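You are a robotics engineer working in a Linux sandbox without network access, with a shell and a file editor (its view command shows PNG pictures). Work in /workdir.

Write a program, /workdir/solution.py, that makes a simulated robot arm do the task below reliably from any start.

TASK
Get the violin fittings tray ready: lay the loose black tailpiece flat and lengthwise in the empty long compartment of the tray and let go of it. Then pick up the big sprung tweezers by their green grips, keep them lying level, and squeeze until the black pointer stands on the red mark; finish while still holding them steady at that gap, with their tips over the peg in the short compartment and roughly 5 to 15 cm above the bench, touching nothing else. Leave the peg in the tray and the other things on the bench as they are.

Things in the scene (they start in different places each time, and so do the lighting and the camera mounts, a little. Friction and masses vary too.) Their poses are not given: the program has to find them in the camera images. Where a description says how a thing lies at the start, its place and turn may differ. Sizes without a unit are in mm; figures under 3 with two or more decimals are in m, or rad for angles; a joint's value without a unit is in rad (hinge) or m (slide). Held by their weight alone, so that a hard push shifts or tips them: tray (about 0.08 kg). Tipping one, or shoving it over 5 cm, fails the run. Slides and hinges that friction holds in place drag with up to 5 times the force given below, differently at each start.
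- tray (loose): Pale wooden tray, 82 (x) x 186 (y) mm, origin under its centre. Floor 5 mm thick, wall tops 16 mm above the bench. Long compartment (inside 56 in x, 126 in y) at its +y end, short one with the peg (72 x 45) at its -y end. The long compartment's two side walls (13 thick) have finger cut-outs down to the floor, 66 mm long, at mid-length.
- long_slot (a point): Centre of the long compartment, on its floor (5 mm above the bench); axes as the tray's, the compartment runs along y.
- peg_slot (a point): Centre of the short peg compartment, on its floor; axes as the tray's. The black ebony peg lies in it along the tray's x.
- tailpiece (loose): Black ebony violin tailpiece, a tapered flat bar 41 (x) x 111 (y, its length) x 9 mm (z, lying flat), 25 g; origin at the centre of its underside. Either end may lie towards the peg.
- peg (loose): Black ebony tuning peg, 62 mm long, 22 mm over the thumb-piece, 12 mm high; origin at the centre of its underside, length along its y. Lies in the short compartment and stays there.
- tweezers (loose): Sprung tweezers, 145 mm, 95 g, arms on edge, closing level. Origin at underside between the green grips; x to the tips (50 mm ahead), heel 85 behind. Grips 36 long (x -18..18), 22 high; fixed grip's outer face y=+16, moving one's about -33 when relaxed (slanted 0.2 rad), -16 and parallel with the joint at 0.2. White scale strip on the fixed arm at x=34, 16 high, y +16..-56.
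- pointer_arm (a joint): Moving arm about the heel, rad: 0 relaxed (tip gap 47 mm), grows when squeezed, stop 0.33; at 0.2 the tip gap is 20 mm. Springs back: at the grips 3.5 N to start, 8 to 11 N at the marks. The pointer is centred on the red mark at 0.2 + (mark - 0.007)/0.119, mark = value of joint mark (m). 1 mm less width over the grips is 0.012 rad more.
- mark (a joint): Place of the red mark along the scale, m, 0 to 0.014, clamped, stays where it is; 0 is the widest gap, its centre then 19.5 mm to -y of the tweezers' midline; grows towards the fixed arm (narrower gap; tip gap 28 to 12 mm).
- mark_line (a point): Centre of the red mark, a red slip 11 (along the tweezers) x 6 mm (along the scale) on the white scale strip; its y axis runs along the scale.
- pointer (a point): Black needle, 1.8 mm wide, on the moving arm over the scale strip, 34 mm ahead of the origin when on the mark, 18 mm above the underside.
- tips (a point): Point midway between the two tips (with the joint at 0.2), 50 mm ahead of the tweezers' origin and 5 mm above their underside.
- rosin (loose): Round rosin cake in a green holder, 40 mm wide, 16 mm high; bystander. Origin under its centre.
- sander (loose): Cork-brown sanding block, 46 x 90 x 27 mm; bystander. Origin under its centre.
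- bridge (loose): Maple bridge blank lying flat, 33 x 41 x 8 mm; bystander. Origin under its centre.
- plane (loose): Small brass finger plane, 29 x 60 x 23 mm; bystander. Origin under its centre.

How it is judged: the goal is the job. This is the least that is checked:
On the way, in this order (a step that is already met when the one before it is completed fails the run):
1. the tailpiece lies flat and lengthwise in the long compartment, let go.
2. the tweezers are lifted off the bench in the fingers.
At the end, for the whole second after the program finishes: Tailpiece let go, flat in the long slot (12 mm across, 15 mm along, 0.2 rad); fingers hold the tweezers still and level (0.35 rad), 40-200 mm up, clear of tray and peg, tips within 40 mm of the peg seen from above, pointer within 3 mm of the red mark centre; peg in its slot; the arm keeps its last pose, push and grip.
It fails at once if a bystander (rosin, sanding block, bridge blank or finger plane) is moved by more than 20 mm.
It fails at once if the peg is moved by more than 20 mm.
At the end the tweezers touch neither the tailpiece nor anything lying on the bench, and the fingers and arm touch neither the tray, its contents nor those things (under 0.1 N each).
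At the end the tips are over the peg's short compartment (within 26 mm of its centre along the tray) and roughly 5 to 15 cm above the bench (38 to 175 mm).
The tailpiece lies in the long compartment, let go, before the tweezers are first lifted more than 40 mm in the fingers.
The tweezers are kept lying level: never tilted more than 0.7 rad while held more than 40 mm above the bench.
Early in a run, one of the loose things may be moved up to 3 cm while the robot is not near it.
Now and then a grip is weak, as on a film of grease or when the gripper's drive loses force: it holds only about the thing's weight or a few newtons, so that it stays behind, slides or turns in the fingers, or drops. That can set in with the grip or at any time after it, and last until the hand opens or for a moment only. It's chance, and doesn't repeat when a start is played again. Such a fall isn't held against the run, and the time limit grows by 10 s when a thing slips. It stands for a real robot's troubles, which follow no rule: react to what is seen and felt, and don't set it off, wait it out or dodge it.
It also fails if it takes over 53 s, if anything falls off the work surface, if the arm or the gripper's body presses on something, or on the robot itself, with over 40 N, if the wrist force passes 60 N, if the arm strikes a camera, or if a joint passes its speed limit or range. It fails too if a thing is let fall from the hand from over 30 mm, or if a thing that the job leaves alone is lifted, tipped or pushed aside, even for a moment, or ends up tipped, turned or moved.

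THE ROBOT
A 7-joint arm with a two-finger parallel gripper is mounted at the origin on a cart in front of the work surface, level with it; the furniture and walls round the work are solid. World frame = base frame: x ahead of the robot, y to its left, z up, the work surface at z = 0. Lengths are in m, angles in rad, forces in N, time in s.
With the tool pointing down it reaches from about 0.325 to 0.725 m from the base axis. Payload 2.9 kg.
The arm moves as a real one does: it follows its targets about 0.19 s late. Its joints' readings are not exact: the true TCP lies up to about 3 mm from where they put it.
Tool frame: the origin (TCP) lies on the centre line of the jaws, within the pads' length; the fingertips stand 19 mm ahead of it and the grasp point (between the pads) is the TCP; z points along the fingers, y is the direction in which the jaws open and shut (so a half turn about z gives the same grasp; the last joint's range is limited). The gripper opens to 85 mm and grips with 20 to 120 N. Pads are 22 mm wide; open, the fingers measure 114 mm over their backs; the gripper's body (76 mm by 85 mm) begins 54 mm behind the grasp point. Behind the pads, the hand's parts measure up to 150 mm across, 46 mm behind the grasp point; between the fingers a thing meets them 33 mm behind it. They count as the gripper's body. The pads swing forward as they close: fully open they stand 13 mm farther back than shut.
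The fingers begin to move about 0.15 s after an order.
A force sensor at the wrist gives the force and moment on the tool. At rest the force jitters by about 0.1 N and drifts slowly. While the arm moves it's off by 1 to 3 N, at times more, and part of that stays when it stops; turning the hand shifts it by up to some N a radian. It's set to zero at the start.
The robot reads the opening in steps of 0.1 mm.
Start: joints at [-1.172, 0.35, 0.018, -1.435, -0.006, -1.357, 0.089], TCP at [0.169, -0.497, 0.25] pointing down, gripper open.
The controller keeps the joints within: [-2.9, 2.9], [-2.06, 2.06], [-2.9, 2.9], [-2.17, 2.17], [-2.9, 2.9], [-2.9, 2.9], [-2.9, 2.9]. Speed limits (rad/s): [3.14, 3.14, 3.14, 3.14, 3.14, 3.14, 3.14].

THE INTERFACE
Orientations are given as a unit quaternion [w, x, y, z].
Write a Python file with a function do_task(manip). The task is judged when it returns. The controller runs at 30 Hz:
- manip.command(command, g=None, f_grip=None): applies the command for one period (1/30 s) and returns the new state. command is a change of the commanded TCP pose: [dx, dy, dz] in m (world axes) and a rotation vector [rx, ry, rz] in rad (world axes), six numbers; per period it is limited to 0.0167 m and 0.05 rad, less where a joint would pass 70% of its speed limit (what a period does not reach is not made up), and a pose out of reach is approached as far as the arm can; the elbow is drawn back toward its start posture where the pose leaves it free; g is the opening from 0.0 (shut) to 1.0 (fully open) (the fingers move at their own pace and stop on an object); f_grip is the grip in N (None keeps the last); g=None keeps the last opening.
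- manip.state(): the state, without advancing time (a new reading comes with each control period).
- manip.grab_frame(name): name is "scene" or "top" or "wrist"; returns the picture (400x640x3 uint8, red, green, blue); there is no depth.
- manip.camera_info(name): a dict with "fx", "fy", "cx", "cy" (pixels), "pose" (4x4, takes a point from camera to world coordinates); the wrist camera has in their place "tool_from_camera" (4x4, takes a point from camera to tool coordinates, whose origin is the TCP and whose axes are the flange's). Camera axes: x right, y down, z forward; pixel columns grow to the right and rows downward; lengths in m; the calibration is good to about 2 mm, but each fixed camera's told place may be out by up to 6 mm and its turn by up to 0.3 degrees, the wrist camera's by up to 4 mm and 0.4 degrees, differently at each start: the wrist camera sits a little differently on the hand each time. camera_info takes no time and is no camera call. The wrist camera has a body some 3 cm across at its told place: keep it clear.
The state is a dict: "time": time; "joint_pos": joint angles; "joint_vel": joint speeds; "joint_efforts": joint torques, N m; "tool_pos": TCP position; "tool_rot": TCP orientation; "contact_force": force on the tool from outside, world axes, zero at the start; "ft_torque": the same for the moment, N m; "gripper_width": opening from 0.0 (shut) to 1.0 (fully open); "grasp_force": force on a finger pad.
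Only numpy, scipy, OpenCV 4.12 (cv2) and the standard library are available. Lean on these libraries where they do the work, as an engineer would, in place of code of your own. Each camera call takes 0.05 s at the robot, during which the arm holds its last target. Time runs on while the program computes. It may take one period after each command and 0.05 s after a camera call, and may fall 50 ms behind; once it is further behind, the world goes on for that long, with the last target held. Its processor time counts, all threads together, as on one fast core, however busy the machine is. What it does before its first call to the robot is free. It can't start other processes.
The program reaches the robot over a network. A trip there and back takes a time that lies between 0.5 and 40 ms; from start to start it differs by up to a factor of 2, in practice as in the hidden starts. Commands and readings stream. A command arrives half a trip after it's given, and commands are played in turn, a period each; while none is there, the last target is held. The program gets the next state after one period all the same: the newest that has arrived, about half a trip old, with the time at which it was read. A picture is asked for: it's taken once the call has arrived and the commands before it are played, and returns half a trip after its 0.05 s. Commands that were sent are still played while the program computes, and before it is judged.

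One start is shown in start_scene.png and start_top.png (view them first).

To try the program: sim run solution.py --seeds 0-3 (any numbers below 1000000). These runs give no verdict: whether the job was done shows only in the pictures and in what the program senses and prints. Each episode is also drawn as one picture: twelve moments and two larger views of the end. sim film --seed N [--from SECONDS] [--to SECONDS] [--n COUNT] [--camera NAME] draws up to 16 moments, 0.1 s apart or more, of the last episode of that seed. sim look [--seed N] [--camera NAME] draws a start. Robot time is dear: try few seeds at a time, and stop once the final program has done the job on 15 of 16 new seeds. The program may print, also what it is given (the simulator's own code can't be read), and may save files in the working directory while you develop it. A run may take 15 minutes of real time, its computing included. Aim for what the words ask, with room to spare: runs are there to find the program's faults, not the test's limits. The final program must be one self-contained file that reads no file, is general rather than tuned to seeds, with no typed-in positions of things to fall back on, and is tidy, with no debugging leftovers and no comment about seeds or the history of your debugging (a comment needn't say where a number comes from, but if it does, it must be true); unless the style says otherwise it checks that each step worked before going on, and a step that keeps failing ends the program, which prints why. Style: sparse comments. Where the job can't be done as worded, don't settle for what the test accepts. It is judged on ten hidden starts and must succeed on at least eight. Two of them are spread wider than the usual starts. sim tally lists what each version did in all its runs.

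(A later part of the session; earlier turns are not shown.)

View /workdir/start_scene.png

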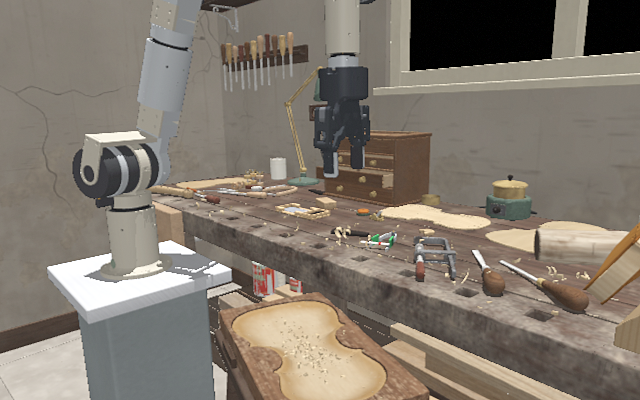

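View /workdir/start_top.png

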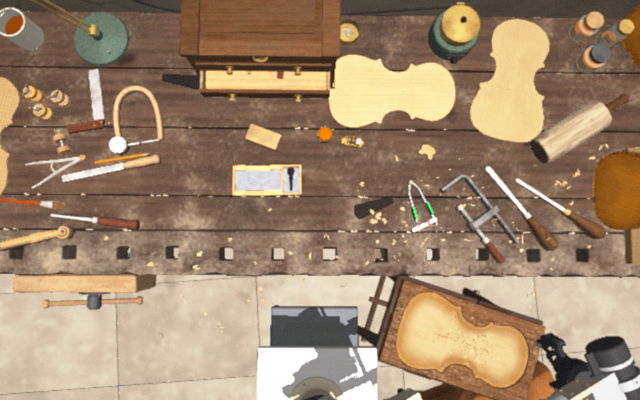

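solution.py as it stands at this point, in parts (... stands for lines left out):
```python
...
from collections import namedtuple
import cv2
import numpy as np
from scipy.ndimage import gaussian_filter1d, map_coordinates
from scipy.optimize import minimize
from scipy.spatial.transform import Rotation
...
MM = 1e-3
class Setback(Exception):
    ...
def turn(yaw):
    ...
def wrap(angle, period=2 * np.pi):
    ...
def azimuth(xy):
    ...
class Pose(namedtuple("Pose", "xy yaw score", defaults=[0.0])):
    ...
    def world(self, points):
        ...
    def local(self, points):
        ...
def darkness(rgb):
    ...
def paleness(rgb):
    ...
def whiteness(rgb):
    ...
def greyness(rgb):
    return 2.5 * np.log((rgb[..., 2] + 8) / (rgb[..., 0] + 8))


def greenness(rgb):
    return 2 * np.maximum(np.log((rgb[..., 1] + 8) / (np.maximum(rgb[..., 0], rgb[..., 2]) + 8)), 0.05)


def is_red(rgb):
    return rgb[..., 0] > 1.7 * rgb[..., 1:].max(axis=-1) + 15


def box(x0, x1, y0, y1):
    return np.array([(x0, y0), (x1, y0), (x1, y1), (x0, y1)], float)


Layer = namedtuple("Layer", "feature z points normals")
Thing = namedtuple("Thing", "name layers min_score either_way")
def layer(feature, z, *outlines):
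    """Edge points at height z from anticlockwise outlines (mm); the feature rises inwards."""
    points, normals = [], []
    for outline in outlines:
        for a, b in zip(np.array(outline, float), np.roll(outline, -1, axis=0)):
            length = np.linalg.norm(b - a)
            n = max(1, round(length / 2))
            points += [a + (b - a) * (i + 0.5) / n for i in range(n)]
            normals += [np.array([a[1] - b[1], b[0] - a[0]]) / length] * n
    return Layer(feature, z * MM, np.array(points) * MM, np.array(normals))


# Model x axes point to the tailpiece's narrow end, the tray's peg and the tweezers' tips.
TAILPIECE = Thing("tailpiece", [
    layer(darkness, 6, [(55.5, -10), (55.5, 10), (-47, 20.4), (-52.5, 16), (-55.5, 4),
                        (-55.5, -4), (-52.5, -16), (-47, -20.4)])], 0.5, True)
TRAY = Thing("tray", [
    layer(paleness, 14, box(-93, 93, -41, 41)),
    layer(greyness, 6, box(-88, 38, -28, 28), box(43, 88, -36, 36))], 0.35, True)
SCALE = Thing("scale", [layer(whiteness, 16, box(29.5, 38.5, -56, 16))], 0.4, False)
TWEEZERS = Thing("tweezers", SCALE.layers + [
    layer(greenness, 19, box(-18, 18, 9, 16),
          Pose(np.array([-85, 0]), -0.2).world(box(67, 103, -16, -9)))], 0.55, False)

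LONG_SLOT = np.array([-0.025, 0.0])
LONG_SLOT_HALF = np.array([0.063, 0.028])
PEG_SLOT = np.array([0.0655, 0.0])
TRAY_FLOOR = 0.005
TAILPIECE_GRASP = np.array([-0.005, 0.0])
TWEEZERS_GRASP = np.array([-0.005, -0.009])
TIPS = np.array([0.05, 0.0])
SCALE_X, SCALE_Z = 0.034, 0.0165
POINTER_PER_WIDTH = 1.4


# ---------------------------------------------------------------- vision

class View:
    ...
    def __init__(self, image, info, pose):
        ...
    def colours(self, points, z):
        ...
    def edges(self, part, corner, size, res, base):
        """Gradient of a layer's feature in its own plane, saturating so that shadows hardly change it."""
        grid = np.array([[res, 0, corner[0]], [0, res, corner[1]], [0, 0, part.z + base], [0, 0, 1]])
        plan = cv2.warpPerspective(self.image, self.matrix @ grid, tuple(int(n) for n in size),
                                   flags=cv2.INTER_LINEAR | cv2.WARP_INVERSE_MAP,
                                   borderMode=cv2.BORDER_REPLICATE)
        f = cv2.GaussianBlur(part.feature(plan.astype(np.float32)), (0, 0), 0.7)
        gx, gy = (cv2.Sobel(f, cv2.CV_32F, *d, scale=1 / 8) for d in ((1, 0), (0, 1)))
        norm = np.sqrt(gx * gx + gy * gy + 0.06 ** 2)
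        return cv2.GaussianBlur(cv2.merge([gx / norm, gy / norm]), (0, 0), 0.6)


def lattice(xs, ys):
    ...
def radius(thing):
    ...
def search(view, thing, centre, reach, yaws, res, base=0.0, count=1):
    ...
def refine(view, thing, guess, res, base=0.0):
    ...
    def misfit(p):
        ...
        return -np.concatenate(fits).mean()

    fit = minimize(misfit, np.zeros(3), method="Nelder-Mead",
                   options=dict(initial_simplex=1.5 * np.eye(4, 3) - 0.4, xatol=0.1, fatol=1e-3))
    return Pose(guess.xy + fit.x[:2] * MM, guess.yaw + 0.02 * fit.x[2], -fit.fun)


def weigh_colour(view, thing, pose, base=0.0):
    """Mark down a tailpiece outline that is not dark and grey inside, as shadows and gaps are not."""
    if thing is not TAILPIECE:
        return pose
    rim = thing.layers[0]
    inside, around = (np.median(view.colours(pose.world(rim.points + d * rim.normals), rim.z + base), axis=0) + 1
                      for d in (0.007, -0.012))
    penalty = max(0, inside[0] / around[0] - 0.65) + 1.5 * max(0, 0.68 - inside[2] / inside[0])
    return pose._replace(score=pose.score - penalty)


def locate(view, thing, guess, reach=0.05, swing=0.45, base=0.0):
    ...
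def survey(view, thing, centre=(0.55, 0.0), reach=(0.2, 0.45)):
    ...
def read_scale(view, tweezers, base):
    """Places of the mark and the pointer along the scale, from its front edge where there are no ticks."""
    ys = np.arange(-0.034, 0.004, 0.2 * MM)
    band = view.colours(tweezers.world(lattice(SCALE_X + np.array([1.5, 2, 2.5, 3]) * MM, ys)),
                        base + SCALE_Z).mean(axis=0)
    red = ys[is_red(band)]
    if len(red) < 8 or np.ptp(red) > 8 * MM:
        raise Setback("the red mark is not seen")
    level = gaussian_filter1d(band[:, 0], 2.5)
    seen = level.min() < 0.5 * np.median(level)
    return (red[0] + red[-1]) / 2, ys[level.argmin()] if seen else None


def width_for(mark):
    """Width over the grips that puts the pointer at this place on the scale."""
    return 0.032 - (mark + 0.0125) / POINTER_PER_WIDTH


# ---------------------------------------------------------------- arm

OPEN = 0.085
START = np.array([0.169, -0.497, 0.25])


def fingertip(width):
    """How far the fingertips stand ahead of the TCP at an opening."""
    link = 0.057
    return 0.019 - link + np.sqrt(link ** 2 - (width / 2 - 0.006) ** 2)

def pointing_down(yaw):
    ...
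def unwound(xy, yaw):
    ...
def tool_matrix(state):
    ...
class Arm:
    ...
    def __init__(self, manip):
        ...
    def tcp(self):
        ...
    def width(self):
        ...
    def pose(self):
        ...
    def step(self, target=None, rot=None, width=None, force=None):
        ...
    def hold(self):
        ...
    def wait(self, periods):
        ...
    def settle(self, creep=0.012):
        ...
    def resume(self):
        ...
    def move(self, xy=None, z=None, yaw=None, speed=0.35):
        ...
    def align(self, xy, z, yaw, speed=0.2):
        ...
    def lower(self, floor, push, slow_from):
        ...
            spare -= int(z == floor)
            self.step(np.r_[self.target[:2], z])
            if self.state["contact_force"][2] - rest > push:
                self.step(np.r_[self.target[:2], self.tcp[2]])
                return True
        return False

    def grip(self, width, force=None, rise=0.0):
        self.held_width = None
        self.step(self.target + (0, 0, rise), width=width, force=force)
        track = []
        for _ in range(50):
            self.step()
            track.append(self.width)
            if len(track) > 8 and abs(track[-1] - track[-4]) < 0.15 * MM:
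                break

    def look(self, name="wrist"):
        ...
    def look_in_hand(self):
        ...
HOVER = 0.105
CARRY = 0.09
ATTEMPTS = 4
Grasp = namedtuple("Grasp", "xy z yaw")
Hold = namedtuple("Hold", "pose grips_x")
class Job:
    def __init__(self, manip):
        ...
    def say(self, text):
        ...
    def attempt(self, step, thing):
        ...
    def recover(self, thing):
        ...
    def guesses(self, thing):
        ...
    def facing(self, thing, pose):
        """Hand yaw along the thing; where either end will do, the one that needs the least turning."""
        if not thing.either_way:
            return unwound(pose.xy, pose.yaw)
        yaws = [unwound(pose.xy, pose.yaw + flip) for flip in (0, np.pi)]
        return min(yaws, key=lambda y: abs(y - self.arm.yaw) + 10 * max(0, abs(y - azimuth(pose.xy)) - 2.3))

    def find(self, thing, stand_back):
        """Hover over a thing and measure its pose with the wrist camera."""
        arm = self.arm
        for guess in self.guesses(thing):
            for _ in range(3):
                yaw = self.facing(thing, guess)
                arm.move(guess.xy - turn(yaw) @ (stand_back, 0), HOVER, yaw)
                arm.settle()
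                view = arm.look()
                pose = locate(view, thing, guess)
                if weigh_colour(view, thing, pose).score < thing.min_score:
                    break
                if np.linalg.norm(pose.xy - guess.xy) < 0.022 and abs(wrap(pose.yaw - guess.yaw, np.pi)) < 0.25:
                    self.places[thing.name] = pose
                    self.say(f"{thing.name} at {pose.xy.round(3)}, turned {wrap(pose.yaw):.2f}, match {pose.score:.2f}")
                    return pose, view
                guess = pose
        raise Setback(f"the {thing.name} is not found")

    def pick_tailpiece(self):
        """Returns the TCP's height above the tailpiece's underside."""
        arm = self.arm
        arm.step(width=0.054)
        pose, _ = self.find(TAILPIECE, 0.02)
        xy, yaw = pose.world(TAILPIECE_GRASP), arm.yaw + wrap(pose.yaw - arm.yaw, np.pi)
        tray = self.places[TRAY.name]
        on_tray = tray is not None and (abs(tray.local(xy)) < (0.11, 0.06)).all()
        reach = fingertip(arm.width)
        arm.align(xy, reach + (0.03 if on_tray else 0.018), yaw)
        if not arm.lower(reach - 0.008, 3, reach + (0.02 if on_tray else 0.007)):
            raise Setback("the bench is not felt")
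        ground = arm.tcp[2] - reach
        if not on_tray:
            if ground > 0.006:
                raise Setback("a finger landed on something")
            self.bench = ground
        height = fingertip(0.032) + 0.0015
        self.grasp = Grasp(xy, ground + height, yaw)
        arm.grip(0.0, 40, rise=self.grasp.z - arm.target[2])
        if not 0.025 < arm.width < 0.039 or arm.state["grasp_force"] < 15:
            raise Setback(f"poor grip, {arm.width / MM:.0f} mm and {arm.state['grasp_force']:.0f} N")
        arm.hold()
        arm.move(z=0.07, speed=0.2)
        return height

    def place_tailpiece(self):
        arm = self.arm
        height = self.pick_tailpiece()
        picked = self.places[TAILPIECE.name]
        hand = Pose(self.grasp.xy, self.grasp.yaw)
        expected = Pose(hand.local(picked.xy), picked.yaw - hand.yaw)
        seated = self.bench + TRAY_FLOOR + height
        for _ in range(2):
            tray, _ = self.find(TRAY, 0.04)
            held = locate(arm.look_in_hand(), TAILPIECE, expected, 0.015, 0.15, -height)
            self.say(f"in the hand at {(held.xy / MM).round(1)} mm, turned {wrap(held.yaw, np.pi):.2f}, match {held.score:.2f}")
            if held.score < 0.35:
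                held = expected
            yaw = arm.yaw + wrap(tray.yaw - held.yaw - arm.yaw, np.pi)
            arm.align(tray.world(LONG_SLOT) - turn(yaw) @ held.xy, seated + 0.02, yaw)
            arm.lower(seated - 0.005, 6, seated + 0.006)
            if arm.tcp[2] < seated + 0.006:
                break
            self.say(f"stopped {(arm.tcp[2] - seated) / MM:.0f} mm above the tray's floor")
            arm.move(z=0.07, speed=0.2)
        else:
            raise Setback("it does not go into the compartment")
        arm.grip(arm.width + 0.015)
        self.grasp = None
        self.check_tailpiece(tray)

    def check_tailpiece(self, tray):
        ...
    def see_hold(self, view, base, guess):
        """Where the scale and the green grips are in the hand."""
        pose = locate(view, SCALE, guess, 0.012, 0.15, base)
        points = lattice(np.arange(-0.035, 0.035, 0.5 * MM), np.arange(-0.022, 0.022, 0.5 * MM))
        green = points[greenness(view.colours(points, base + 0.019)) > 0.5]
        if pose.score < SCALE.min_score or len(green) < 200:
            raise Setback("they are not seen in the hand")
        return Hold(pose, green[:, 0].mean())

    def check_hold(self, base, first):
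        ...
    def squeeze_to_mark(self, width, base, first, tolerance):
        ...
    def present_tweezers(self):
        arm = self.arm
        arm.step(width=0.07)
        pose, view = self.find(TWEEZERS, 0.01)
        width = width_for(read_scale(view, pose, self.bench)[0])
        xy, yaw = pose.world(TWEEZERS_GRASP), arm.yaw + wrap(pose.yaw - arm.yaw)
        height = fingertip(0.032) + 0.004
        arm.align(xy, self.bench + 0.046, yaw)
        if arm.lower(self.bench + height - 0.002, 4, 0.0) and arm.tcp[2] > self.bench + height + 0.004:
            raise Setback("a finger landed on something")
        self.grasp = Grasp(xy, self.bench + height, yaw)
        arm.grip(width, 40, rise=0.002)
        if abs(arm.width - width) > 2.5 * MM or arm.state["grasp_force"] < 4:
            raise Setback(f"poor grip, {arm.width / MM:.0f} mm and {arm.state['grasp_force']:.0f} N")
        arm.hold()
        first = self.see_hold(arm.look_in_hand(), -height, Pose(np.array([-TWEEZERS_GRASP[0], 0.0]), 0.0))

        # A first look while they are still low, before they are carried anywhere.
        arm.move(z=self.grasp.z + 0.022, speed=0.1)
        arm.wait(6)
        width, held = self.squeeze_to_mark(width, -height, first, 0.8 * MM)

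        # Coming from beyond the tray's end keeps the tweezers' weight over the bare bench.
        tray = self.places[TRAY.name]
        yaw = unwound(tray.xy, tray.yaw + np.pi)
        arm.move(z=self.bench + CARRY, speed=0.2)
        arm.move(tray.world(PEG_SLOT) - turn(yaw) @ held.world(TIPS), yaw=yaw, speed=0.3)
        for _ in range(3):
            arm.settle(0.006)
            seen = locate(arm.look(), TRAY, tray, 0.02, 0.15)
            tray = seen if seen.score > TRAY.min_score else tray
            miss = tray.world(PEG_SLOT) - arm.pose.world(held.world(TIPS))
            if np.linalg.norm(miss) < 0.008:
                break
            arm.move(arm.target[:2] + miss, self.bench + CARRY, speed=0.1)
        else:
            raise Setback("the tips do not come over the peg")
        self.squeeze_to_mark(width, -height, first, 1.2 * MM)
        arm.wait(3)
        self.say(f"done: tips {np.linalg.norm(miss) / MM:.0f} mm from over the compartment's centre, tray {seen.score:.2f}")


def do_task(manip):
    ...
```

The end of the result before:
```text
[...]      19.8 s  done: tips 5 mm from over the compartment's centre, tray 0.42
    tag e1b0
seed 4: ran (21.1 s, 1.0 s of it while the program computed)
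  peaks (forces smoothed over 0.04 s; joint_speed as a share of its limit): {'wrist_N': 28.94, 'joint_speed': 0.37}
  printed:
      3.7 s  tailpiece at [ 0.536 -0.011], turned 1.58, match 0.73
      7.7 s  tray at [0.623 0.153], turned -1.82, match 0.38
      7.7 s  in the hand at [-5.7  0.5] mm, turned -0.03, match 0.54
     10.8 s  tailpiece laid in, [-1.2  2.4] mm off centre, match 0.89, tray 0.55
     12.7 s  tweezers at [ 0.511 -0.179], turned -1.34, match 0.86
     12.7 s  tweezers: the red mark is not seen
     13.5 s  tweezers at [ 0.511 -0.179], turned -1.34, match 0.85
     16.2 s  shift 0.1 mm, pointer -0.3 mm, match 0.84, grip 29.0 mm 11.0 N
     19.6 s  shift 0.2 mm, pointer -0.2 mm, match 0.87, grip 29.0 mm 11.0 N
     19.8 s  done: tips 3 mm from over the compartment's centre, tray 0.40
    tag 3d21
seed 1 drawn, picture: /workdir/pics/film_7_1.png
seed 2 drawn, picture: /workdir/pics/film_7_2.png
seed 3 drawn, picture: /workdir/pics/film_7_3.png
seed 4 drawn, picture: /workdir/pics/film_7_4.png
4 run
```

```bash
cd /workdir; python3 -c "
import pickle,cv2,numpy as np
I=[]
for t,ks in (('2ab0',(5,6,7)),('3d21',(5,6,8)),('c260',(5,7,8)),('e1b0',(5,7,8))):
    S=pickle.load(open('d/r_%s.pkl'%t,'rb'))['shots']
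    I.append(np.hstack([cv2.resize(S[k][1][120:260,240:450],None,fx=3,fy=3,interpolation=cv2.INTER_NEAREST) for k in ks]))
cv2.imwrite('d/a.png',np.vstack(I)[:,:,::-1])
"
```

View /workdir/d/a.png

View /workdir/pics/film_7_2.png

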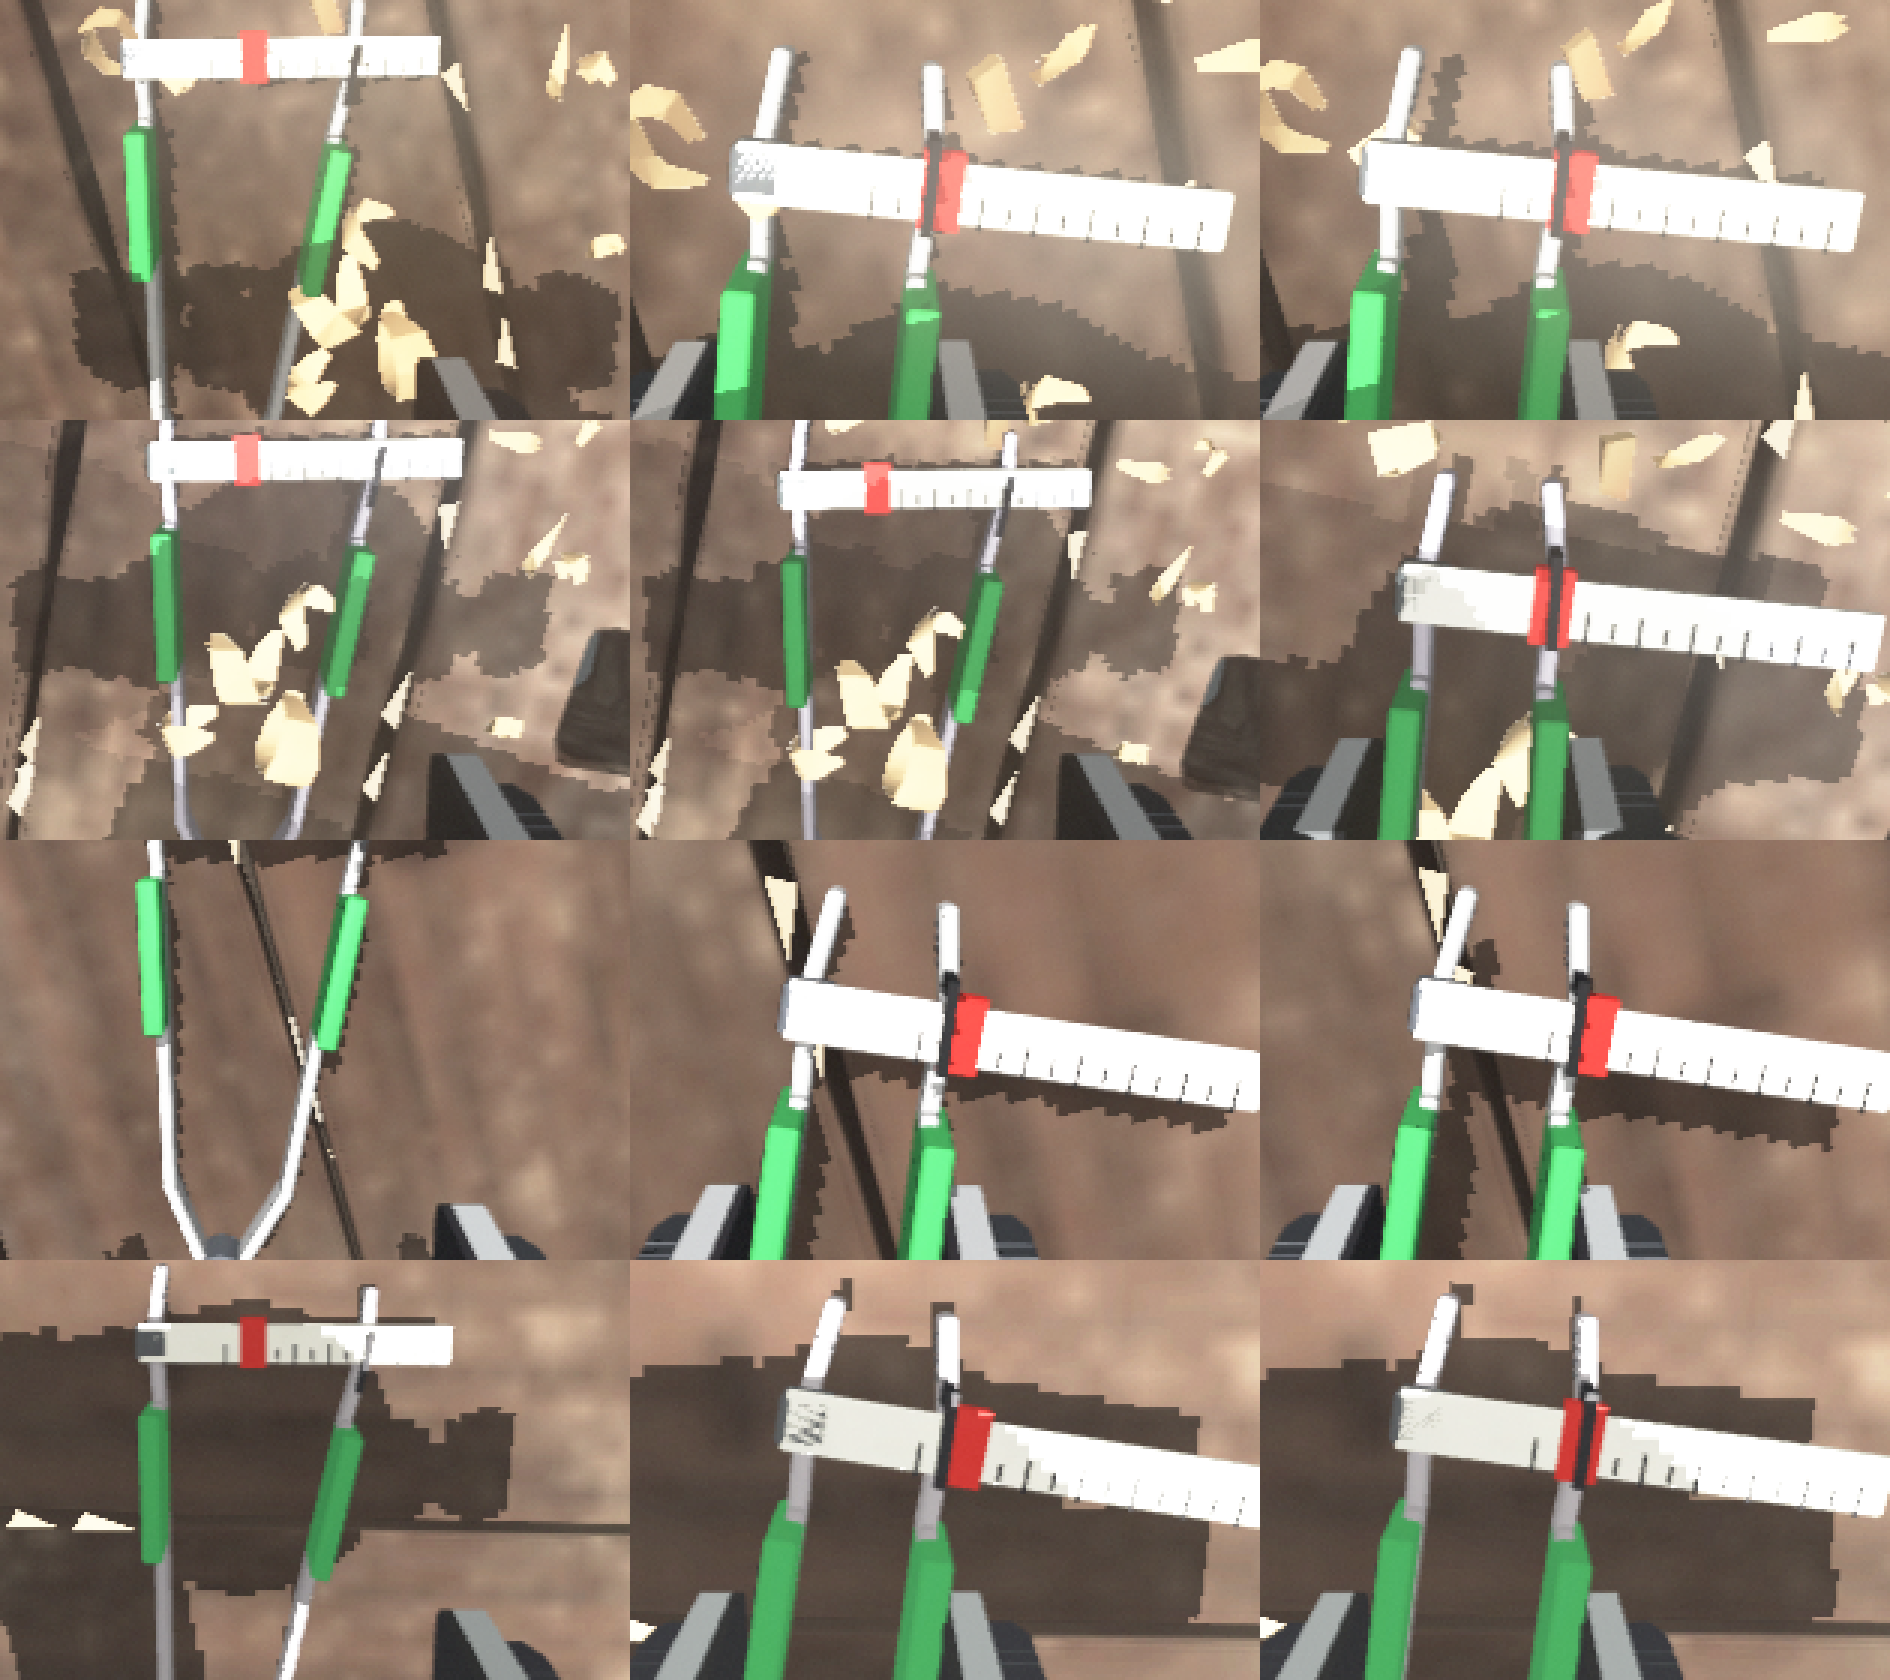

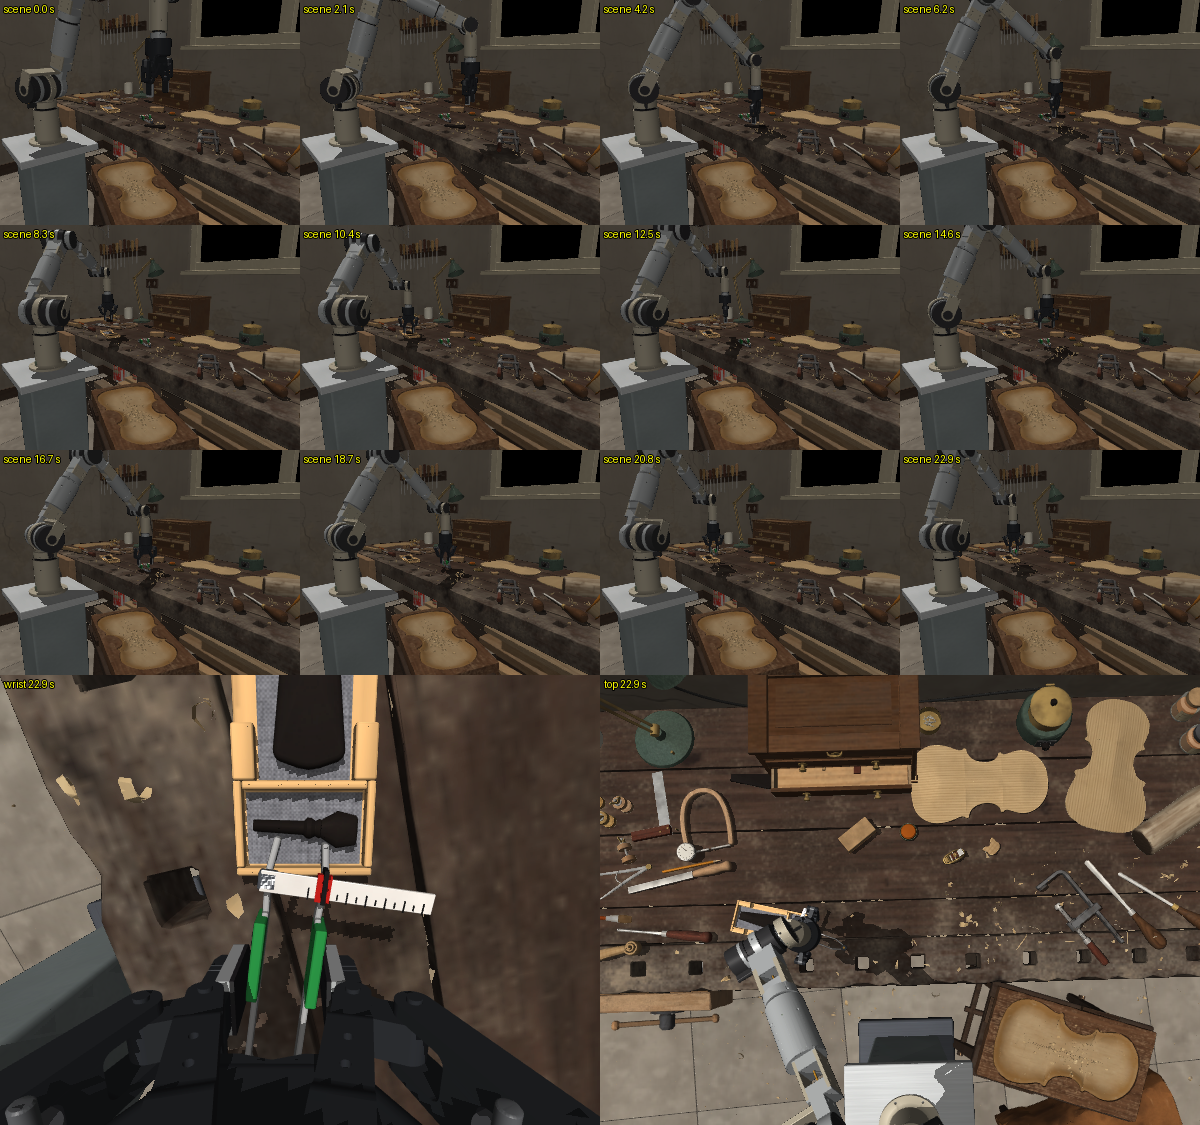

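```bash
cd /workdir; cat > an.py <<'E'
import pickle,sys
from solution import *
O=[]
for t in sys.argv[1:]:
    L=pickle.load(open('d/r_%s.pkl'%t,'rb'));S=L['shots']
    ev=[];cur=None
    for c,g,f,s in L['log']:
        F=np.linalg.norm(s['contact_force'])
        if F>7:
            if cur is None: cur=[round(s['time'],1),0,0];ev.append(cur)
            cur[1]=max(cur[1],round(float(F)));cur[2]=round(s['time'],1)
        else: cur=None
    print(t,ev)
    tr=survey(View(S[0][1],S[0][3],S[0][3]['pose']),TRAY)[0]
    for n,im,s,i in S[1:]:
        if n=='wrist' and np.linalg.norm(s['tool_pos'][:2]-tr.xy)<.06 and s['grasp_force']>10:
            v=View(im,i,tool_matrix(s)@i['tool_from_camera'])
            r=search(v,TRAY,tr.xy,.05,tr.yaw+np.arange(-.45,.46,.075),.002,count=3);print([(round(p.score,2),(tr.local(p.xy)*1e3).round()) for p in r])
            p=locate(v,TRAY,tr);im=im.copy()
            for Ly in TRAY.layers:
                q=np.c_[p.world(Ly.points),np.full(len(Ly.points),Ly.z),np.ones(len(Ly.points))]@v.matrix.T
                for u in q[:,:2]/q[:,2:]: cv2.circle(im,tuple(np.rint(u).astype(int).tolist()),0,(255,0,255),-1)
            O.append(cv2.resize(im[:350,200:440],None,fx=2,fy=2));break
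cv2.imwrite('d/a.png',np.hstack(O)[:,:,::-1])
E
python3 an.py 2ab0 c260 e1b0 3d21; python3 -c "
import pickle
L=pickle.load(open('d/r_3d21.pkl','rb'))
for c,g,f,s in L['log']:
    if 4.8<s['time']<6.3 or 8.8<s['time']<10 or 14.7<s['time']<16: print('%.2f'%s['time'],round(c[2]*1e3,1),g,(s['tool_pos']*1e3).round(1),s['contact_force'].round(1),round(s['gripper_width']*85,1),round(s['grasp_force'],1))"
```

View /workdir/d/a.png

```text
2ab0 [[5.9, 27, 6.5], [10.4, 12, 10.6], [15.9, 21, 16.4], [21.9, 23, 22.3], [27.8, 23, 28.3], [33.8, 21, 34.2]]
[(0.5, array([3., 3.])), (0.32, array([53.,  4.])), (0.24, array([-45.,   2.]))]
c260 [[5.0, 26, 5.6], [9.7, 12, 9.9], [17.3, 13, 17.6]]
[(0.46, array([ 1., -6.])), (0.24, array([53., -7.])), (0.21, array([-47., -18.]))]
e1b0 [[5.1, 27, 5.7], [9.6, 14, 9.8], [15.0, 17, 15.4]]
[(0.45, array([-4., -2.])), (0.38, array([44., -2.])), (0.21, array([-44.,  -2.]))]
3d21 [[5.5, 38, 6.1], [9.4, 9, 9.5], [15.3, 23, 15.8]]
[(0.46, array([-1.,  4.])), (0.46, array([48.,  4.])), (0.27, array([-50.,   3.]))]
4.81 -1.7 None [536.  -17.7  32.9] [0.1 0.  0.5] 54.0 0.0
4.84 -1.7 None [536.2 -17.5  32.1] [0.1 0.5 0.6] 54.0 0.0
4.88 -1.7 None [536.4 -17.3  31.2] [0.3 0.7 0.5] 54.0 0.0
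4.91 -1.7 None [536.6 -17.1  30. ] [ 0.5  0.4 -0. ] 54.0 0.0
4.94 -0.7 None [536.4 -16.9  28.6] [-0.2  0.5  0.1] 54.0 0.0
4.97 -0.7 None [536.3 -16.8  27.1] [-0.2  0.4 -0.1] 54.0 0.0
5.01 -0.7 None [536.2 -16.7  25.6] [-0.2  0.7 -0.4] 54.0 0.0
5.04 -0.7 None [536.1 -16.6  24.3] [ 0.1  0.6 -0.3] 54.0 0.0
5.08 -0.7 None [536.1 -16.5  23.1] [-0.1  0.9 -0.2] 54.0 0.0
5.11 -0.7 None [536.1 -16.4  22.1] [-0.2  0.6 -0.4] 54.0 0.0
5.14 -0.7 None [536.1 -16.4  21.2] [ 0.   0.8 -0.2] 54.0 0.0
5.17 -0.7 None [536.1 -16.3  20.3] [ 0.   0.6 -0.1] 54.0 0.0
5.21 -0.7 None [536.1 -16.3  19.6] [ 0.2  0.4 -0.2] 54.0 0.0
5.24 -0.7 None [536.1 -16.3  18.8] [ 0.3  0.4 -0.3] 54.0 0.0
5.28 -0.7 None [536.1 -16.3  18.1] [0.  0.3 0.2] 54.0 0.0
5.31 -0.7 None [536.1 -16.3  17.4] [0.1 0.4 0.2] 54.0 0.0
5.34 -0.7 None [536.1 -16.3  16.7] [-0.2  0.2  0. ] 54.0 0.0
5.38 -0.7 None [536.1 -16.3  16. ] [-0.3  0.6  0.1] 54.0 0.0
5.41 -0.7 None [536.1 -16.3  15.3] [ 0.   0.5 -0.1] 54.0 0.0
5.44 -0.7 None [536.1 -16.3  14.7] [0.6 1.3 5.4] 54.0 3.4
5.47 4.0 None [536.1 -16.3  14.6] [-0.9  1.3  9.1] 54.0 4.6
5.51 4.6 0.0 [536.1 -16.3  14.6] [-1.6  1.1 15.6] 54.0 7.9
5.54 0.0 None [536.1 -16.2  14.6] [-0.8  0.  11.9] 54.0 6.0
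5.58 0.0 None [536.1 -16.1  14.6] [-0.1  0.1 11.4] 54.0 5.7
5.61 0.0 None [536.1 -16.1  14.6] [ 0.5  0.4 11.2] 54.0 5.6
5.64 0.0 None [535.8 -16.2  14.7] [-1.5  0.5 14.2] 53.5 7.1
5.67 0.0 None [534.3 -16.3  15.3] [-8.1  1.5 26.4] 49.5 12.9
5.71 0.0 None [534.6 -16.3  16. ] [-1.9  2.1 28.8] 44.8 15.8
5.74 0.0 None [534.3 -16.3  16.6] [-9.   2.2 36.7] 39.9 19.8
5.78 0.0 None [534.4 -16.3  17.3] [ 0.2  1.2 32.5] 34.8 18.9
5.81 0.0 None [534.3 -16.2  17.7] [-5.8  0.4 24.2] 32.0 40.6
5.84 0.0 None [534.3 -16.2  17.7] [-4.2  0.5 23.8] 32.0 39.9
5.88 0.0 None [534.3 -16.2  17.7] [-4.3  0.1 22.5] 32.0 40.4
5.91 0.0 None [534.3 -16.2  17.7] [-3.6  0.6 21.2] 32.0 39.6
5.94 0.5 None [534.2 -16.2  17.7] [-3.   0.6 20.9] 32.0 39.5
5.97 2.1 None [534.2 -16.2  17.7] [-3.6  0.4 20.2] 31.9 40.5
6.01 4.2 None [534.2 -16.2  17.7] [-3.3  0.2 19.2] 31.9 39.8
6.04 5.8 None [534.2 -16.2  17.8] [-2.  -0.2 16.8] 31.9 39.6
6.08 6.3 None [534.1 -16.2  17.9] [-0.  -1.3  7.5] 31.7 39.8
6.11 6.3 None [534. -16.  18.] [ 1.  -2.4 -0.4] 31.6 39.5
6.14 6.3 None [532.5 -16.   19.1] [ 0.1 -0.6 -2.6] 31.6 39.4
6.17 6.3 None [530.9 -16.8  22.1] [-0.1  1.2 -2.4] 31.6 39.3
6.21 5.8 None [530.7 -17.6  26.7] [-0.5  0.8 -1.3] 31.6 39.4
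6.24 4.2 None [531.7 -18.   32.3] [-0.3 -0.3 -0.4] 31.6 39.4
6.28 2.1 None [532.6 -17.5  38.2] [-0.3  0.1 -0.3] 31.6 39.4
8.82 -0.7 None [627.8 171.7  37. ] [-0.   0.5 -0.2] 31.6 39.4
8.85 -0.7 None [627.6 172.1  35.3] [-0.3  0.7 -0.3] 31.6 39.4
8.88 -0.7 None [627.4 172.3  33.7] [0.1 0.7 0. ] 31.6 39.4
8.92 -0.7 None [627.2 172.5  32.3] [-0.   0.8 -0.3] 31.6 39.4
8.95 -0.7 None [627.2 172.5  31.2] [ 0.3  0.5 -0.1] 31.6 39.4
8.98 -0.7 None [627.2 172.6  30.1] [ 0.1  0.6 -0.4] 31.6 39.4
9.02 -0.7 None [627.2 172.7  29.2] [ 0.1  0.5 -0.3] 31.6 39.4
9.05 -0.7 None [627.2 172.7  28.4] [-0.4  0.6  0. ] 31.6 39.4
9.08 -0.7 None [627.3 172.7  27.6] [-0.   0.5  0.2] 31.6 39.4
9.12 -0.7 None [627.3 172.6  26.8] [0.1 0.2 0.2] 31.6 39.4
9.15 -0.7 None [627.3 172.6  26.1] [0.1 0.7 0.3] 31.6 39.4
9.18 -0.7 None [627.3 172.6  25.4] [-0.4  0.8  0.2] 31.6 39.4
9.22 -0.7 None [627.3 172.6  24.7] [0.1 0.6 0.2] 31.6 39.4
9.25 -0.7 None [627.3 172.6  24. ] [ 0.1  0.4 -0.1] 31.6 39.4
9.28 -0.7 None [627.3 172.6  23.3] [ 0.2  0.4 -0.4] 31.6 39.4
9.32 -0.0 None [627.3 172.5  22.9] [-0.   1.1  5.8] 31.6 42.8
9.35 3.6 None [627.2 172.6  22.8] [-0.3  0.8  6.2] 31.6 42.7
9.38 0.0 0.5482504477200716 [627.3 172.6  22.9] [-0.9  0.3  7.6] 31.6 43.2
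9.42 0.0 None [627.3 172.6  22.8] [-0.9  0.3  9. ] 31.6 44.2
9.45 0.0 None [627.3 172.6  22.9] [-0.8  0.2  8.5] 31.6 43.9
9.48 0.0 None [627.3 172.6  22.8] [-0.8  0.3  8. ] 31.6 43.5
9.52 0.0 None [627.3 172.6  22.8] [ 0.1 -0.1  3.8] 32.1 25.5
9.55 0.0 None [628.1 172.8  22.4] [ 1.3 -0.5  3.5] 36.3 1.3
9.58 0.0 None [627.9 172.5  22.3] [0.  0.1 0. ] 41.1 0.0
9.62 0.0 None [627.4 172.2  22.2] [-0.4  0.8  0.1] 45.5 0.0
9.65 0.0 None [627.2 171.9  22.2] [-0.1  0.4  0.3] 46.5 0.0
9.68 0.0 None [627.3 171.8  22.3] [0.5 0.2 0.3] 46.5 0.0
9.72 0.0 None [627.3 171.7  22.3] [0.1 0.2 0.1] 46.7 0.0
9.75 0.0 None [627.3 171.7  22.2] [0.2 0.5 0.1] 46.7 0.0
9.78 0.5 None [627.3 171.7  22.3] [0.1 0.4 0.1] 46.7 0.0
9.82 2.1 None [627.3 171.8  22.2] [0.2 0.3 0.1] 46.7 0.0
9.85 4.3 None [627.3 171.7  22.2] [ 0.1  0.3 -0.1] 46.7 0.0
9.88 5.9 None [627.3 171.7  22.3] [0.3 0.3 0.2] 46.7 0.0
9.92 6.4 None [626.9 171.6  22.3] [0.3 0.3 0.1] 46.7 0.0
9.95 5.9 None [626.2 171.3  22.3] [ 0.2  0.2 -0.8] 46.7 0.0
9.98 4.3 None [625.1 170.9  23.4] [ 0.3 -0.1 -1.1] 46.7 0.0
14.72 -1.7 None [ 501.  -177.8   30.1] [ 0.1  0.4 -0.3] 70.0 0.0
14.75 -0.9 None [ 501.1 -177.6   28.5] [ 0.2 -0.1 -0.1] 70.0 0.0
14.78 0.0 None [ 501.1 -177.4   26.8] [ 0.1 -0.3 -0.1] 70.0 0.0
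14.82 0.0 None [ 501.1 -177.3   25.2] [ 0.  -0.2 -0.2] 70.0 0.0
14.85 0.0 None [ 501.1 -177.1   23.8] [ 0.  -0.2 -0.1] 70.0 0.0
14.88 0.0 None [ 501.  -177.    22.7] [ 0.2  0.3 -0.5] 70.0 0.0
14.92 0.0 None [ 501.1 -176.9   22. ] [ 0.3  0.  -0.2] 70.0 0.0
14.95 0.0 None [ 501.2 -176.8   21.4] [-0.  -0.  -0.1] 70.0 0.0
14.98 0.0 None [ 501.2 -176.8   21. ] [ 0.2  0.  -0.1] 70.0 0.0
15.02 2.0 0.33781512605042147 [ 501.2 -176.7   20.8] [ 0.  -0.2 -0.1] 70.0 0.0
15.05 0.0 None [ 501.3 -176.7   20.6] [ 0.2 -0.3 -0.2] 70.0 0.0
15.08 0.0 None [ 501.2 -176.7   20.6] [-0.1 -0.2 -0.1] 70.0 0.0
15.12 0.0 None [ 501.3 -176.7   20.7] [ 0.2 -0.1  0.2] 70.0 0.0
15.15 0.0 None [ 501.2 -176.6   20.6] [-0.1 -0.1  0. ] 69.4 0.0
15.18 0.0 None [ 501.2 -176.6   20.6] [-0.  -0.3 -0.2] 65.4 0.0
15.22 0.0 None [ 501.2 -176.6   20.7] [-0.  -0.1  0. ] 60.7 0.0
15.25 0.0 None [ 501.2 -176.6   20.7] [ 0.1 -0.1 -0.1] 55.9 0.0
15.28 0.0 None [ 501.1 -176.6   20.7] [ 0.8 -0.5  1.4] 50.9 0.8
15.32 0.0 None [ 501.3 -176.8   21.3] [ 0.8 -0.2  9.3] 45.9 7.5
15.35 0.0 None [ 501.3 -177.3   21.9] [ 0.4  0.5 18.7] 40.9 10.5
15.38 0.0 None [ 501.4 -177.7   22. ] [ 0.2  0.9 23.4] 36.0 12.4
15.42 0.0 None [ 502.2 -177.9   22.1] [ 2.7 -0.  20. ] 31.0 13.8
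15.45 0.0 None [ 502.5 -177.9   22.2] [ 1.5  0.4 19.5] 29.2 13.7
15.48 0.0 None [ 502.6 -177.8   22.3] [ 1.6 -2.5 17. ] 29.0 12.8
15.52 0.0 None [ 502.6 -177.8   22.2] [ 2.5 -1.3 16.6] 29.0 11.7
15.55 0.0 None [ 502.5 -177.8   22.2] [ 2.7 -0.3 15.1] 29.0 11.6
15.58 0.0 None [ 502.6 -177.8   22.2] [ 2.3 -1.  15.8] 29.0 11.8
15.68 0.3 None [ 502.5 -177.8   22.2] [ 3.1 -1.  14.7] 29.0 11.6
15.72 1.0 None [ 502.5 -177.8   22.2] [ 3.2 -1.  14.6] 29.0 11.6
15.75 2.1 None [ 502.5 -177.8   22.2] [ 3.3 -1.  14.4] 29.0 11.6
15.78 2.9 None [ 502.5 -177.8   22.2] [ 3.5 -1.2 14.2] 29.0 11.6
15.82 3.1 None [ 502.5 -177.8   22.2] [ 2.5 -1.  13.5] 29.0 11.5
15.85 3.1 None [ 502.2 -177.7   22.3] [ 2.9 -1.4  8.9] 29.0 11.6
15.88 3.1 None [ 500.9 -176.7   22.4] [ 1.2 -2.5  4.3] 29.0 11.4
15.92 2.9 None [ 499.1 -175.4   22.6] [ 0.5  1.9 -2.3] 29.0 11.1
15.95 2.1 None [ 497.3 -175.    23.6] [ 0.1  1.1 -2.5] 29.0 11.0
15.98 1.0 None [ 496.1 -175.    25.6] [-2.1  0.3 -1.8] 29.0 11.0
```

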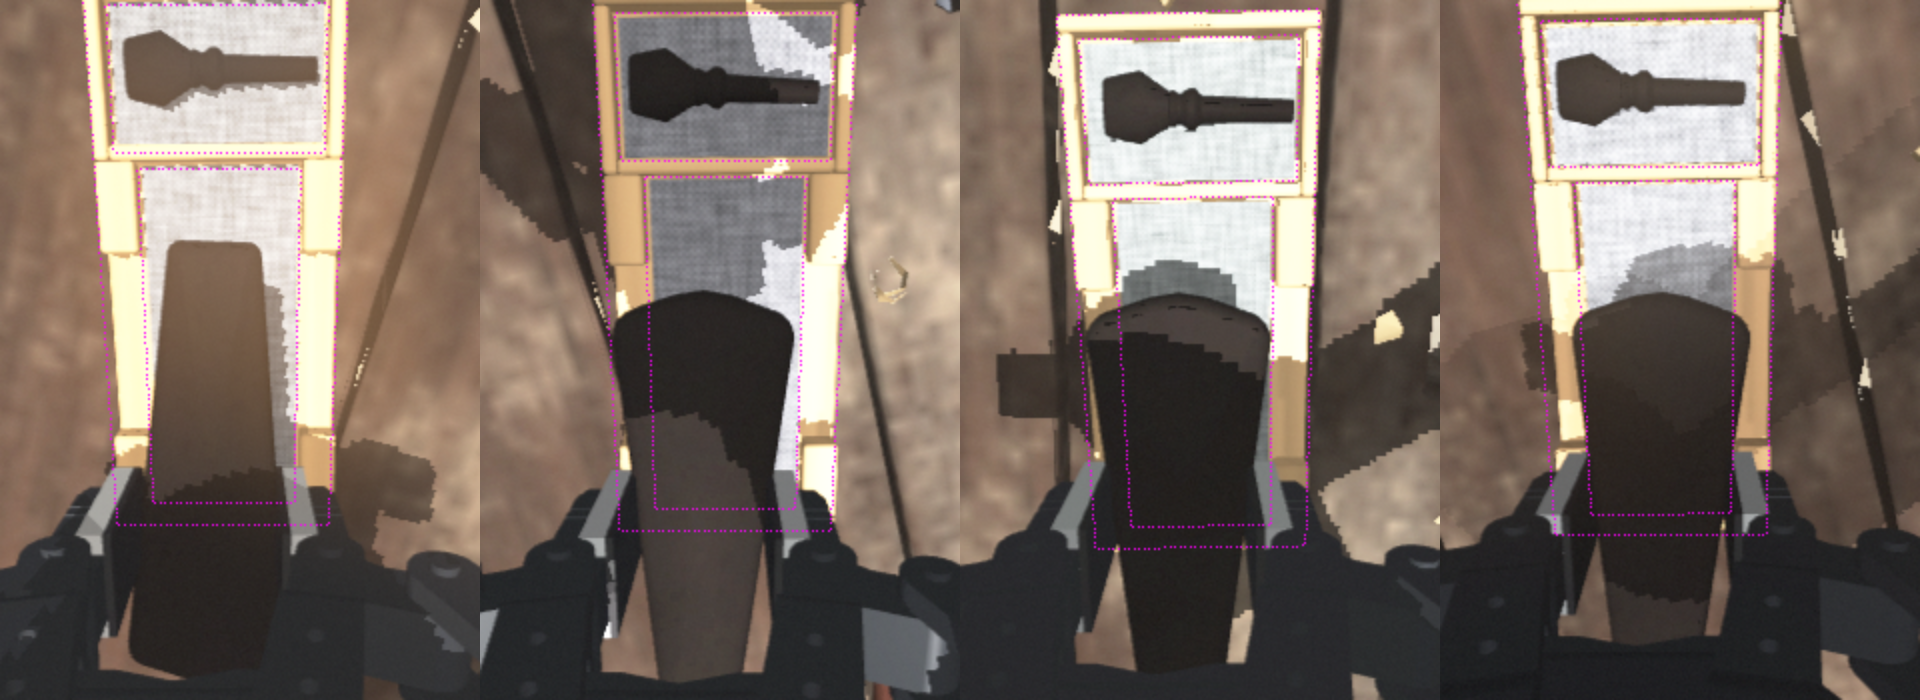

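```bash
cd /workdir; python3 - <<'E'
s=open('solution.py').read()
def R(a,b):
    global s
    assert s.count(a)==1,a
    s=s.replace(a,b)
R('''def is_red(rgb):
    return rgb[..., 0] > 1.7 * rgb[..., 1:].max(axis=-1) + 15


''','')
R('''        plan = cv2.warpPerspective(self.image, self.matrix @ grid, tuple(int(n) for n in size),
                                   flags=cv2.INTER_LINEAR | cv2.WARP_INVERSE_MAP,
                                   borderMode=cv2.BORDER_REPLICATE)
''','''        plan, seen = (cv2.warpPerspective(source, self.matrix @ grid, tuple(int(n) for n in size),
                                          flags=cv2.INTER_LINEAR | cv2.WARP_INVERSE_MAP, borderMode=border)
                      for source, border in ((self.image, cv2.BORDER_REPLICATE),
                                             (np.ones(self.image.shape[:2], np.uint8), cv2.BORDER_CONSTANT)))
''')
R('''        norm = np.sqrt(gx * gx + gy * gy + 0.06 ** 2)
        return cv2.GaussianBlur(cv2.merge([gx / norm, gy / norm]), (0, 0), 0.6)''','''        gain = seen / np.sqrt(gx * gx + gy * gy + 0.06 ** 2)
        return cv2.GaussianBlur(cv2.merge([gx * gain, gy * gain]), (0, 0), 0.6)''')
R('''    red = ys[is_red(band)]
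    if len(red) < 8 or np.ptp(red) > 8 * MM:''','''    redness = band[:, 0] - band[:, 1]
    red = ys[redness > max(30, 0.5 * redness.max())]
    if len(red) < 8 or np.ptp(red) > 8 * MM:''')
R("level.min() < 0.5 *","level.min() < 0.7 *")
R("base + 0.019)) > 0.5]","base + 0.019)) > 0.25]")
R('''    def grip(self, width, force=None, rise=0.0):
        self.held_width = None
        self.step(self.target + (0, 0, rise), width=width, force=force)
''','''    def close_in(self, width, tip_z):
        """Narrow the jaws while rising, so that the fingertips stay at tip_z as they swing forward."""
        for w in np.linspace(self.width, width, 15):
            self.step(np.r_[self.target[:2], tip_z + fingertip(w)], width=w, force=GRIP_FORCE)

    def grip(self, width):
        self.held_width = None
        self.step(width=width)
''')
R("OPEN = 0.085\n","OPEN = 0.085\nGRIP_FORCE = 40\n")
R('''        height = fingertip(0.032) + 0.0015
        self.grasp = Grasp(xy, ground + height, yaw)
        arm.grip(0.0, 40, rise=self.grasp.z - arm.target[2])
''','''        gap = 0.002
        height = fingertip(0.032) + gap
        self.grasp = Grasp(xy, ground + height, yaw)
        arm.move(z=ground + reach + gap)
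        arm.close_in(0.032, ground + gap)
        arm.grip(0.0)
''')
R('''        xy, yaw = pose.world(TWEEZERS_GRASP), arm.yaw + wrap(pose.yaw - arm.yaw)
        height = fingertip(0.032) + 0.004
        arm.align(xy, self.bench + 0.046, yaw)
        if arm.lower(self.bench + height - 0.002, 4, 0.0) and arm.tcp[2] > self.bench + height + 0.004:
            raise Setback("a finger landed on something")
        self.grasp = Grasp(xy, self.bench + height, yaw)
        arm.grip(width, 40, rise=0.002)
''','''        xy, yaw = pose.world(TWEEZERS_GRASP), arm.yaw + wrap(pose.yaw + TWEEZERS_BISECTOR - arm.yaw)
        gap = 0.004
        height = fingertip(width) + gap
        floor = self.bench + gap + fingertip(arm.width)
        arm.align(xy, floor + 0.026, yaw)
        if arm.lower(floor, 4, floor + 0.004):
            raise Setback("a finger landed on something")
        self.grasp = Grasp(xy, self.bench + height, yaw)
        arm.close_in(width, self.bench + gap)
        arm.grip(width)
''')
R("TWEEZERS_GRASP = np.array([-0.005, -0.009])\n","TWEEZERS_GRASP = np.array([-0.005, -0.008])\nTWEEZERS_BISECTOR = -0.1\n")
R("def find(self, thing, stand_back):","def find(self, thing, stand_back, z=HOVER):")
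R("(stand_back, 0), HOVER, yaw)","(stand_back, 0), z, yaw)")
R("self.find(TRAY, 0.04)","self.find(TRAY, 0.035, 0.125)")
R("if weigh_colour(view, thing, pose).score < thing.min_score:","if pose.score < thing.min_score:")
R("box(43, 88, -36, 36))], 0.35, True)","box(43, 88, -36, 36))], 0.28, True)")
R('''def weigh_colour(view, thing, pose, base=0.0):''','''def weigh_colour(view, thing, pose):''')
R("rim.z + base), axis=0)","rim.z), axis=0)")
open('solution.py','w').write(s)
E
python3 an.py 2ab0 c260 e1b0 3d21; python3 - <<'E'
import pickle
from solution import *
rng=np.random.default_rng(0)
for t in '2ab0 c260 e1b0 3d21'.split():
    S=pickle.load(open('d/r_%s.pkl'%t,'rb'))['shots']
    n,im,s,i=S[5];v=View(im,i,tool_matrix(s)@i['tool_from_camera']);y=azimuth(tool_matrix(s)[:,0])
    print('false',[[round(locate(v,T,Pose(s['tool_pos'][:2]+turn(y)@[.02,d],y)).score,2) for d in (-.12,0,.12)] for T in (TAILPIECE,TRAY)])
    n,im,s,i=S[1];v=View(im,i,tool_matrix(s)@i['tool_from_camera']);y=azimuth(tool_matrix(s)[:,0])
    print(locate(v,TWEEZERS,Pose(s['tool_pos'][:2],y)).score)
    for n,im,s,i in S[5:]:
        if s['grasp_force']>4:
            v=View(im,i,np.diag([1,-1,-1,1])@i['tool_from_camera']);p=locate(v,SCALE,Pose(np.array([.005,0]),0),.012,.15,-.022)
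            print(np.round(np.array(read_scale(v,p,-.022))*1e3,1),round(p.yaw,2),end=' ')
    print()
E
```

```text
2ab0 [[5.9, 27, 6.5], [10.4, 12, 10.6], [15.9, 21, 16.4], [21.9, 23, 22.3], [27.8, 23, 28.3], [33.8, 21, 34.2]]
[(0.49, array([3., 3.])), (0.29, array([53.,  4.])), (0.24, array([-45.,   2.]))]
c260 [[5.0, 26, 5.6], [9.7, 12, 9.9], [17.3, 13, 17.6]]
[(0.46, array([ 1., -6.])), (0.25, array([53., -7.])), (0.21, array([-47., -18.]))]
e1b0 [[5.1, 27, 5.7], [9.6, 14, 9.8], [15.0, 17, 15.4]]
[(0.45, array([-4., -2.])), (0.33, array([44., -2.])), (0.21, array([-44.,  -2.]))]
3d21 [[5.5, 38, 6.1], [9.4, 9, 9.5], [15.3, 23, 15.8]]
[(0.47, array([-1.,  4.])), (0.38, array([48.,  4.])), (0.27, array([-50.,   3.]))]
false [[np.float64(0.35), np.float64(0.49), np.float64(0.17)], [np.float64(0.08), np.float64(0.16), np.float64(0.09)]]
0.10841575307288365
[-13.9 -12.4] -0.11 [-13.9 -12.4] -0.11 [-14.  -13.4] -0.09 [-13.9 -13.2] -0.09 [-14.1 -13.6] -0.09 [-13.9 -13.2] -0.08 [-14.1 -13.2] -0.08 [-13.9 -13.2] -0.08 
false [[np.float64(0.23), np.float64(0.27), np.float64(0.37)], [np.float64(0.16), np.float64(0.17), np.float64(0.1)]]
0.13570263831797647
[-11.   -8.2] -0.16 [-11.   -8.2] -0.16 [-10.2 -10.8] -0.14 [-9.4 -9.8] -0.14 [-10.  -10.4] -0.14 [ -9.9 -10.4] -0.14 
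false [[np.float64(0.32), np.float64(0.28), np.float64(0.45)], [np.float64(0.09), np.float64(0.17), np.float64(0.13)]]
0.21677611084937093
[-11.1  -7.8] -0.17 [-10.8  -7.4] -0.17 [-10.3 -10.8] -0.15 [ -9.7 -10.2] -0.15 [ -9.9 -10.4] -0.15 
false [[np.float64(0.41), np.float64(0.48), np.float64(0.2)], [np.float64(0.15), np.float64(0.22), np.float64(0.19)]]
0.1307870178305549
[-6.9 -7. ] -0.12 [-7.  -7.2] -0.11 [-7.  -7.2] -0.11 [-6.9 -7.2] -0.11
```

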